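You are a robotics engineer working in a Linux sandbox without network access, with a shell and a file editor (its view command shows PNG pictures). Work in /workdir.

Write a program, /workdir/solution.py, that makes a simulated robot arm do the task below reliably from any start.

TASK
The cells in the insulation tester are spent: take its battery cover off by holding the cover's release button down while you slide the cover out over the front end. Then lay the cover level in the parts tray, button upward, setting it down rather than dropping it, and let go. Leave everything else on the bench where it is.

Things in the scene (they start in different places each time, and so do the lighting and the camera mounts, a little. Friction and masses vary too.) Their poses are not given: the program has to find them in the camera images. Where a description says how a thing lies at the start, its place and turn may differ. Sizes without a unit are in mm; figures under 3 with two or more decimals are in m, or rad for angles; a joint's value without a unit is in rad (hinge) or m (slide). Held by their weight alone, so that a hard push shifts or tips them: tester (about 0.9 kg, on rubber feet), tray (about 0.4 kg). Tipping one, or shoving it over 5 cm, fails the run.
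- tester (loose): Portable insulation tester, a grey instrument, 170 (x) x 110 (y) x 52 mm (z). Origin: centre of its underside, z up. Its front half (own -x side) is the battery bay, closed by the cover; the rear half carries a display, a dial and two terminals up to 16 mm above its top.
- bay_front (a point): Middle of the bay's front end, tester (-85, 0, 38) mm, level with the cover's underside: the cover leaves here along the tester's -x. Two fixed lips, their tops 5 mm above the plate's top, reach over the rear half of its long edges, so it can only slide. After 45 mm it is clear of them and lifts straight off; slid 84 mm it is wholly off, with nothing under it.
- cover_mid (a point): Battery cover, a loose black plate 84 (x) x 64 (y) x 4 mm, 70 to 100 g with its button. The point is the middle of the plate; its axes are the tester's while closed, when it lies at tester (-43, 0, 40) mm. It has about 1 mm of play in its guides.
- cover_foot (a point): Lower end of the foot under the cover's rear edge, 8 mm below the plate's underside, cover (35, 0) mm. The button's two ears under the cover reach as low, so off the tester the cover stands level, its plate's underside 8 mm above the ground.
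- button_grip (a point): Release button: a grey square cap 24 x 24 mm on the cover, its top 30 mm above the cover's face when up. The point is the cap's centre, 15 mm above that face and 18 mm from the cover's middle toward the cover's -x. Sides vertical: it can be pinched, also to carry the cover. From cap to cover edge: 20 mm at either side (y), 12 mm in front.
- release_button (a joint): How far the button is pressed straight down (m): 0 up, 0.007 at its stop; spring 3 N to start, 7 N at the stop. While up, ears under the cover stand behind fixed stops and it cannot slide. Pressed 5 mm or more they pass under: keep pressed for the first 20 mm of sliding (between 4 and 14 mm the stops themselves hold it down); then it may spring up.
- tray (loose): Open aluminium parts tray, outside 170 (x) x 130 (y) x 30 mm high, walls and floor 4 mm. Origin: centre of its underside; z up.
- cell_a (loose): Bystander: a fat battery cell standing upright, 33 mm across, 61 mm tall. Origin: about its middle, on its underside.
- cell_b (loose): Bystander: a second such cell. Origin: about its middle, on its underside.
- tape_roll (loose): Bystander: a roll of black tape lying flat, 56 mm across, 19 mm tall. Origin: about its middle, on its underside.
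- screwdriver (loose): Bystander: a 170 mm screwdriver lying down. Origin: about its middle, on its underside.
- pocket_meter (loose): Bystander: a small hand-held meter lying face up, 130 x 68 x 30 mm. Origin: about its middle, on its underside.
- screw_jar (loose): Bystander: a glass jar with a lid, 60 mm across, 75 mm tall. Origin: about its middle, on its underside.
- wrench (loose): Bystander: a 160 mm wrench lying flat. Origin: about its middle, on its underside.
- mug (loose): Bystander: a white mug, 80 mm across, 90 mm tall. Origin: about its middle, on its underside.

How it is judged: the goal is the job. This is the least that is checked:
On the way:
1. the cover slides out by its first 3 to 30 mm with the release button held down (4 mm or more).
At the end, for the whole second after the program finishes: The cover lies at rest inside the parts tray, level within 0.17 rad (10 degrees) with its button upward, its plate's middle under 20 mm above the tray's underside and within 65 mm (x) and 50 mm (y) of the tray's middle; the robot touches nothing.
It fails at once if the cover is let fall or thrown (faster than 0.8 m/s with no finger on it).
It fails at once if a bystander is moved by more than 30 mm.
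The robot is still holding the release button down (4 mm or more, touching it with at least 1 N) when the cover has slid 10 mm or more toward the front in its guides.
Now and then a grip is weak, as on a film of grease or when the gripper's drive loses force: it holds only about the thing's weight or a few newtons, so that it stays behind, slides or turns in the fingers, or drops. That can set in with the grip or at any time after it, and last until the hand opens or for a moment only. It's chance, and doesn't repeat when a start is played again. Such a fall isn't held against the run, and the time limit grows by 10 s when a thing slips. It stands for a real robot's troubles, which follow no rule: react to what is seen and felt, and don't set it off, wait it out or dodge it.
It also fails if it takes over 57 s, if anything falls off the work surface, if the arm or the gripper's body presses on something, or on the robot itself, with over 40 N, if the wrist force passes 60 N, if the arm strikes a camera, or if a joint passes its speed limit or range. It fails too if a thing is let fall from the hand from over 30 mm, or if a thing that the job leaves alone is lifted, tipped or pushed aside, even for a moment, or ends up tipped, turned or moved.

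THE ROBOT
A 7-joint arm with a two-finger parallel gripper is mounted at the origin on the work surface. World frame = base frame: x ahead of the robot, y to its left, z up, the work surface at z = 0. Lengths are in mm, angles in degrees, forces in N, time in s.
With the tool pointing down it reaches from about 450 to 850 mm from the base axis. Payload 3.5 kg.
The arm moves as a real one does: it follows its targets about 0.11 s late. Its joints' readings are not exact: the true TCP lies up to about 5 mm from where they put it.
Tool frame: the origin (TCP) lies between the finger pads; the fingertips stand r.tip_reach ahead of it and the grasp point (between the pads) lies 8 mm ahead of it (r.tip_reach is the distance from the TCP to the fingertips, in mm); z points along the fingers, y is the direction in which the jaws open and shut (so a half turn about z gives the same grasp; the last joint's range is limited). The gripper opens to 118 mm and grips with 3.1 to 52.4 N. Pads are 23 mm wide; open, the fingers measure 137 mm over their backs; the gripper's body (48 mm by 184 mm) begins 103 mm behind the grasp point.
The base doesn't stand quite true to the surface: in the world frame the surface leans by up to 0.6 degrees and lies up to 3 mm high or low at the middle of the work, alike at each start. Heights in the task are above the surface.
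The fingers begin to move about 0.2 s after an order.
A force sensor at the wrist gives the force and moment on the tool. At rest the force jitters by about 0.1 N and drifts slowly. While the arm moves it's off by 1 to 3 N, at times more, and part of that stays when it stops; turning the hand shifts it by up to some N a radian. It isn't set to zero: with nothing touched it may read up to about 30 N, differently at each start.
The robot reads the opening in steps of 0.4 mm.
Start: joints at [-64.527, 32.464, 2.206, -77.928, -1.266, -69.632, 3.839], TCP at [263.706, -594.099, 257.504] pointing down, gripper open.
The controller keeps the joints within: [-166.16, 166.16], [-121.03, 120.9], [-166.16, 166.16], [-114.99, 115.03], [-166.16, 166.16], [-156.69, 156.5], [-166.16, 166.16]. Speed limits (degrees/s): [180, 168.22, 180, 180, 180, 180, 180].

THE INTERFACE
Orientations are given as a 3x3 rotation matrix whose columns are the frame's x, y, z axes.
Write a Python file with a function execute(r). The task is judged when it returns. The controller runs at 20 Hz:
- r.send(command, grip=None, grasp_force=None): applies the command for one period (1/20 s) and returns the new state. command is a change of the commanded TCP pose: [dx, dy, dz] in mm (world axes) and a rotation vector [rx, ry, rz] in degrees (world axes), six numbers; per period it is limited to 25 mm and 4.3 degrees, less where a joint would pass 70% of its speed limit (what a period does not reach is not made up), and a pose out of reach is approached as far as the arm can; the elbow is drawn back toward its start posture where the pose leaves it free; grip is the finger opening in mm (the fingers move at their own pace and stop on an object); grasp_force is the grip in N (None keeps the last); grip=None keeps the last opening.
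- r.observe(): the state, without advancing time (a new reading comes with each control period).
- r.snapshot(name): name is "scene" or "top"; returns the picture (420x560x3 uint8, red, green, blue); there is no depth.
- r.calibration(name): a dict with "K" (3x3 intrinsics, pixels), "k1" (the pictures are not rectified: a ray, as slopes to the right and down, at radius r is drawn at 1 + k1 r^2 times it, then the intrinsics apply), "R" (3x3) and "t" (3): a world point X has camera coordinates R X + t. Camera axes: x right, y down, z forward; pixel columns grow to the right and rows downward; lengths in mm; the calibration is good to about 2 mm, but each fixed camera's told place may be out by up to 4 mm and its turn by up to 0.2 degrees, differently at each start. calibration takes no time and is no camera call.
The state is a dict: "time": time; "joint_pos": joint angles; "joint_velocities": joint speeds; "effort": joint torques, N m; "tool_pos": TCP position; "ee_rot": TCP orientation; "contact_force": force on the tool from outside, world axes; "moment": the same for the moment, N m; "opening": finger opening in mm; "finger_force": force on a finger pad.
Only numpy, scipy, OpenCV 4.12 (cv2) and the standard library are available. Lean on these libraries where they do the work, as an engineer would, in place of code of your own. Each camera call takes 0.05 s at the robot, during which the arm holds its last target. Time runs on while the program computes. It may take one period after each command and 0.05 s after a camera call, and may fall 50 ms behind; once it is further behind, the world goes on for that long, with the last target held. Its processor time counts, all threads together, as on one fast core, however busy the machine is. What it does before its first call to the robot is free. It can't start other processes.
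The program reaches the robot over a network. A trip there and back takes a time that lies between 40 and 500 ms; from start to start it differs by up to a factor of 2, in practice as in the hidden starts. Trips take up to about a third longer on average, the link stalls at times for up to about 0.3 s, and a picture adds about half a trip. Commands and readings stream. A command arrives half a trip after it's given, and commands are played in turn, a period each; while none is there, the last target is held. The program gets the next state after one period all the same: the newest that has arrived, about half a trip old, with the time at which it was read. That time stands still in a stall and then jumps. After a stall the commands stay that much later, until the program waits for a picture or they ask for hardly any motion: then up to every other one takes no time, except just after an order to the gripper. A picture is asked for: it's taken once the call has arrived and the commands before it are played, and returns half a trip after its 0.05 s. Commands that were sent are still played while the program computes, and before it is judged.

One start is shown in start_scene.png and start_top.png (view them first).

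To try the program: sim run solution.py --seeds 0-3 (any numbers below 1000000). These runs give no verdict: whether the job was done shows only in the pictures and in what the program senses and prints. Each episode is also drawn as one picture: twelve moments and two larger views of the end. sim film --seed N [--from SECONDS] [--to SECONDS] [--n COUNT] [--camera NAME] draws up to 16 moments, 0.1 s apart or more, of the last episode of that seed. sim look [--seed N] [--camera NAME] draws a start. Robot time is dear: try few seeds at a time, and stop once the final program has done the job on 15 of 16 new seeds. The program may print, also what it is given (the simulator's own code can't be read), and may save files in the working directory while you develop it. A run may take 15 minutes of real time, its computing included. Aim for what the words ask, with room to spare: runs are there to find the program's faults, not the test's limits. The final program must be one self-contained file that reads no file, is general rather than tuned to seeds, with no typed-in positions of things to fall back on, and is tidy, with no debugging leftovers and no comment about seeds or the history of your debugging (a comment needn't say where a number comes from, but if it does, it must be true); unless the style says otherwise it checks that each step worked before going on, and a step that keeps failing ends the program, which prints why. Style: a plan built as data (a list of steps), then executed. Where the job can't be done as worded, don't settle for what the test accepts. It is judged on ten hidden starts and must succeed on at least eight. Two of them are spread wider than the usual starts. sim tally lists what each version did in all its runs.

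View /workdir/start_scene.png

View /workdir/start_top.png

```bash
cd /workdir; ls -la; sim --help; sim run --help; sim look --help; sim film --help; python3 -V; nproc
```

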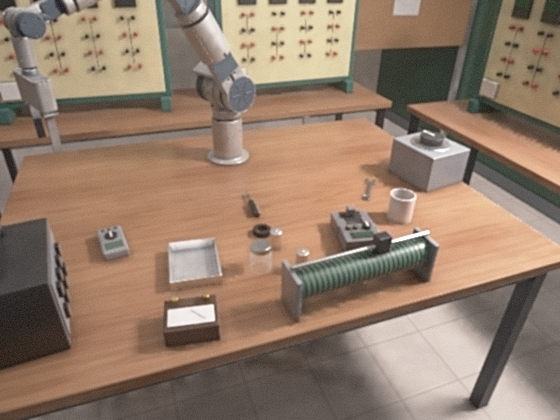

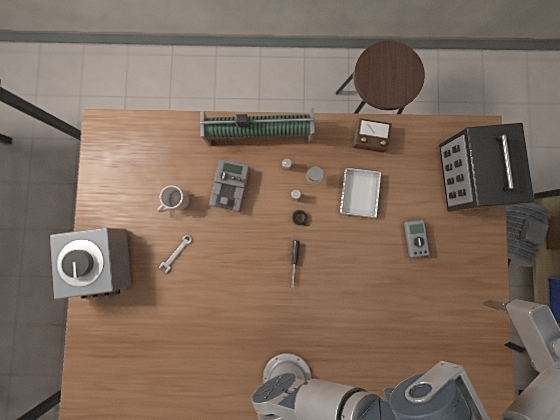

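```text
total 680
drwxr-xr-x  3 agent agent   4096 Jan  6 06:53 .
drwxr-xr-x 23 root  root    4096 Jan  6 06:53 ..
drwxr-xr-x  2 agent agent   4096 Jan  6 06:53 pics
-rw-r--r--  1 agent agent 367410 Jan  1  1970 start_scene.png
-rw-r--r--  1 agent agent 315227 Jan  1  1970 start_top.png
usage: sim [-h] {run,look,film,tally} ...

positional arguments:
  {run,look,film,tally}

options:
  -h, --help            show this help message and exit
usage: sim run [-h] [--seeds SEEDS] [--film] program

positional arguments:
  program

options:
  -h, --help     show this help message and exit
  --seeds SEEDS
  --film
usage: sim look [-h] [--seed SEED] [--camera CAMERA]

options:
  -h, --help       show this help message and exit
  --seed SEED
  --camera CAMERA
usage: sim film [-h] [--seed SEED] [--from START] [--to STOP] [--n N]
                [--camera CAMERA]

options:
  -h, --help       show this help message and exit
  --seed SEED
  --from START
  --to STOP
  --n N
  --camera CAMERA
Python 3.13.15
4
```

```bash
cd /workdir; cat > probe.py <<'E'
import numpy as np, cv2, pickle, time, os
def execute(r):
    s=r.observe(); print(s, r.tip_reach)
    print([a for a in dir(r) if not a.startswith('_')])
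    d={}
    for n in ('top','scene'):
        d[n]=[r.snapshot(n) for i in range(3)]; d[n+'_cal']=r.calibration(n)
        print(d[n+'_cal'], r.observe()['time'])
    os.makedirs('data',exist_ok=True)
    i=len(os.listdir('data'))
    pickle.dump(d,open(f'data/d{i:03d}.pkl','wb'))
E
sim run probe.py --seeds 0-1; ls -R . | head -30; sim look --seed 2; sim tally
```

```bash
cd /workdir; python3 -c "
import cv2,numpy as np
a=cv2.imread('start_top.png');b=cv2.imread('start_scene.png');print(a.shape)
A=cv2.resize(a[145:225,190:270],None,fx=9,fy=9,interpolation=cv2.INTER_CUBIC)
B=cv2.resize(b[185:265,315:395],None,fx=9,fy=9,interpolation=cv2.INTER_CUBIC)
cv2.imwrite('/tmp/z.png',np.hstack([A,B]))"
```

View /tmp/z.png

```text
seed 0: ran (2.35 s)
  peaks (forces smoothed over 0.04 s; joint_speed as a share of its limit): {'wrist_N': 0.05, 'joint_speed': 0.0}
  printed:
    {'time': 0.0, 'joint_pos': array([-64.52663751,  32.51182478,   2.21232041, -77.95719268,
            -1.26127584, -69.63210977,   3.83919647]), 'joint_velocities': array([-0.19552597, -0.07841935, -0.15745593, -0.01449652,  0.10426492,
            0.33502989,  0.03650392]), 'effort': array([-5.06663239e-02, -3.91853170e+01, -1.68858120e+00,  1.52893215e+01,
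           -5.81160997e-01,  2.21305825e-03,  4.44293419e-03]), 'tool_pos': array([ 263.67326813, -593.83686873,  256.76140088]), 'ee_rot': array([[ 4.05790318e-01, -9.13966055e-01, -5.19009510e-04],
           [-9.13965202e-01, -4.05790648e-01,  1.24888060e-03],
           [-1.35204368e-03, -3.24270246e-05, -9.99999085e-01]]), 'contact_force': array([  8.63921566,  16.88658922, -28.30302608]), 'moment': array([ 0.53221049, -0.0341548 ,  0.13903442]), 'finger_force': 0.0, 'opening': 117.806} 19.0
    ['Unreachable', 'calibration', 'observe', 'send', 'snapshot', 'tip_reach']
    {'K': array([[326.66904595,   0.        , 279.08871004],
           [  0.        , 326.66904595, 209.76517673],
           [  0.        ,   0.        ,   1.        ]]), 'k1': 0.01081333505161844, 'R': array([[-0.00592228, -0.99997738, -0.0031876 ],
           [-0.99485667,  0.00621423, -0.10110185],
           [ 0.10111937,  0.00257245, -0.99487097]]), 't': array([  17.14590714,  584.9235001 , 1144.62061431])} 0.4833
    {'K': array([[423.72159   ,   0.        , 282.91548553],
           [  0.        , 423.72159   , 208.2975001 ],
           [  0.        ,   0.        ,   1.        ]]), 'k1': -0.02978864104420271, 'R': array([[ 0.34805942,  0.93743694,  0.00816247],
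           [ 0.51646713, -0.18447725, -0.83619965],
           [-0.78237865,  0.29526282, -0.54836441]]), 't': array([-226.39821501, -241.14698667, 1744.05912039])} 1.0083
seed 1: ran (2.11 s)
  peaks (forces smoothed over 0.04 s; joint_speed as a share of its limit): {'wrist_N': 0.05, 'joint_speed': 0.0}
  printed:
    {'time': 0.0, 'joint_pos': array([-64.52639683,  32.51204536,   2.21198474, -77.95743226,
            -1.26120785, -69.63147313,   3.83872073]), 'joint_velocities': array([-0.16564825, -0.00254066,  0.23235685,  0.16225855,  0.12991215,
            0.17994124,  0.0950398 ]), 'effort': array([-5.00142720e-02, -3.91804651e+01, -1.68624873e+00,  1.52950971e+01,
           -5.76838999e-01,  4.07652209e-03,  4.36696672e-03]), 'tool_pos': array([ 263.67365284, -593.83789476,  256.75761442]), 'ee_rot': array([[ 4.05796929e-01, -9.13963119e-01, -5.19264073e-04],
           [-9.13962271e-01, -4.05797261e-01,  1.24540361e-03],
           [-1.34896891e-03, -3.07931911e-05, -9.99999090e-01]]), 'contact_force': array([  2.59260691, -15.89740421,  -7.29289285]), 'moment': array([ 0.04395882, -0.00994526,  0.01141283]), 'finger_force': 0.0, 'opening': 117.806} 19.0
    ['Unreachable', 'calibration', 'observe', 'send', 'snapshot', 'tip_reach']
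    {'K': array([[326.66904595,   0.        , 279.08871004],
           [  0.        , 326.66904595, 209.76517673],
           [  0.        ,   0.        ,   1.        ]]), 'k1': 0.01081333505161844, 'R': array([[-0.02015558, -0.99977225, -0.00701437],
           [-0.9936887 ,  0.02080628, -0.11022639],
           [ 0.11034723,  0.00474842, -0.99388175]]), 't': array([  37.91586112,  582.57785003, 1163.31408146])} 0.375
    {'K': array([[423.72159   ,   0.        , 282.91548553],
           [  0.        , 423.72159   , 208.2975001 ],
           [  0.        ,   0.        ,   1.        ]]), 'k1': -0.02978864104420271, 'R': array([[ 0.37001293,  0.92895076,  0.01187048],
           [ 0.49240215, -0.18526304, -0.85042209],
           [-0.78780108,  0.32051222, -0.52596708]]), 't': array([-246.56296232, -228.98264699, 1733.57751105])} 0.7833
2 run
.:
data
pics
probe.py
start_scene.png
start_top.png

./data:
d000.pkl
d001.pkl

./pics:
picture: /workdir/pics/look_1.png
version 1, probe.py: 2 runs, on seeds 0-1; peak wrist force 0 N, highest fall 0 mm, largest shift of a thing to be left alone 0 mm
The program as it stands hasn't run.
```

```text
(420, 560, 3)
```

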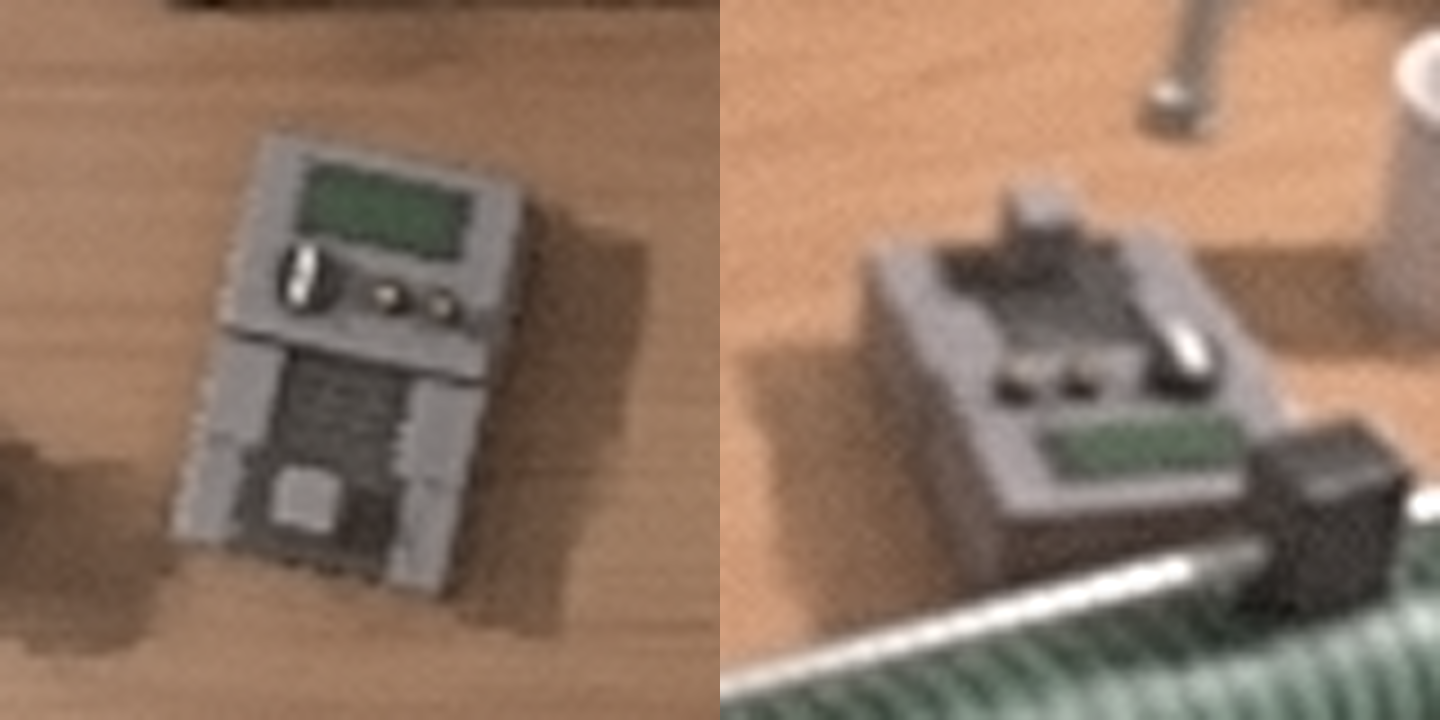

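```bash
cd /workdir; for s in 3 4 5 6 7 8 9 10 11 12 13 14; do sim look --seed $s --camera top; done; python3 -c "
import cv2,glob
for f in sorted(glob.glob('pics/*')): print(f,cv2.imread(f).shape)"
```

View /workdir/pics/look_1.png

```text
picture: /workdir/pics/look_2.png
picture: /workdir/pics/look_3.png
picture: /workdir/pics/look_4.png
picture: /workdir/pics/look_5.png
picture: /workdir/pics/look_6.png
picture: /workdir/pics/look_7.png
picture: /workdir/pics/look_8.png
picture: /workdir/pics/look_9.png
picture: /workdir/pics/look_10.png
picture: /workdir/pics/look_11.png
picture: /workdir/pics/look_12.png
picture: /workdir/pics/look_13.png
pics/look_1.png (420, 560, 3)
pics/look_10.png (420, 560, 3)
pics/look_11.png (420, 560, 3)
pics/look_12.png (420, 560, 3)
pics/look_13.png (420, 560, 3)
pics/look_2.png (420, 560, 3)
pics/look_3.png (420, 560, 3)
pics/look_4.png (420, 560, 3)
pics/look_5.png (420, 560, 3)
pics/look_6.png (420, 560, 3)
pics/look_7.png (420, 560, 3)
pics/look_8.png (420, 560, 3)
pics/look_9.png (420, 560, 3)
```

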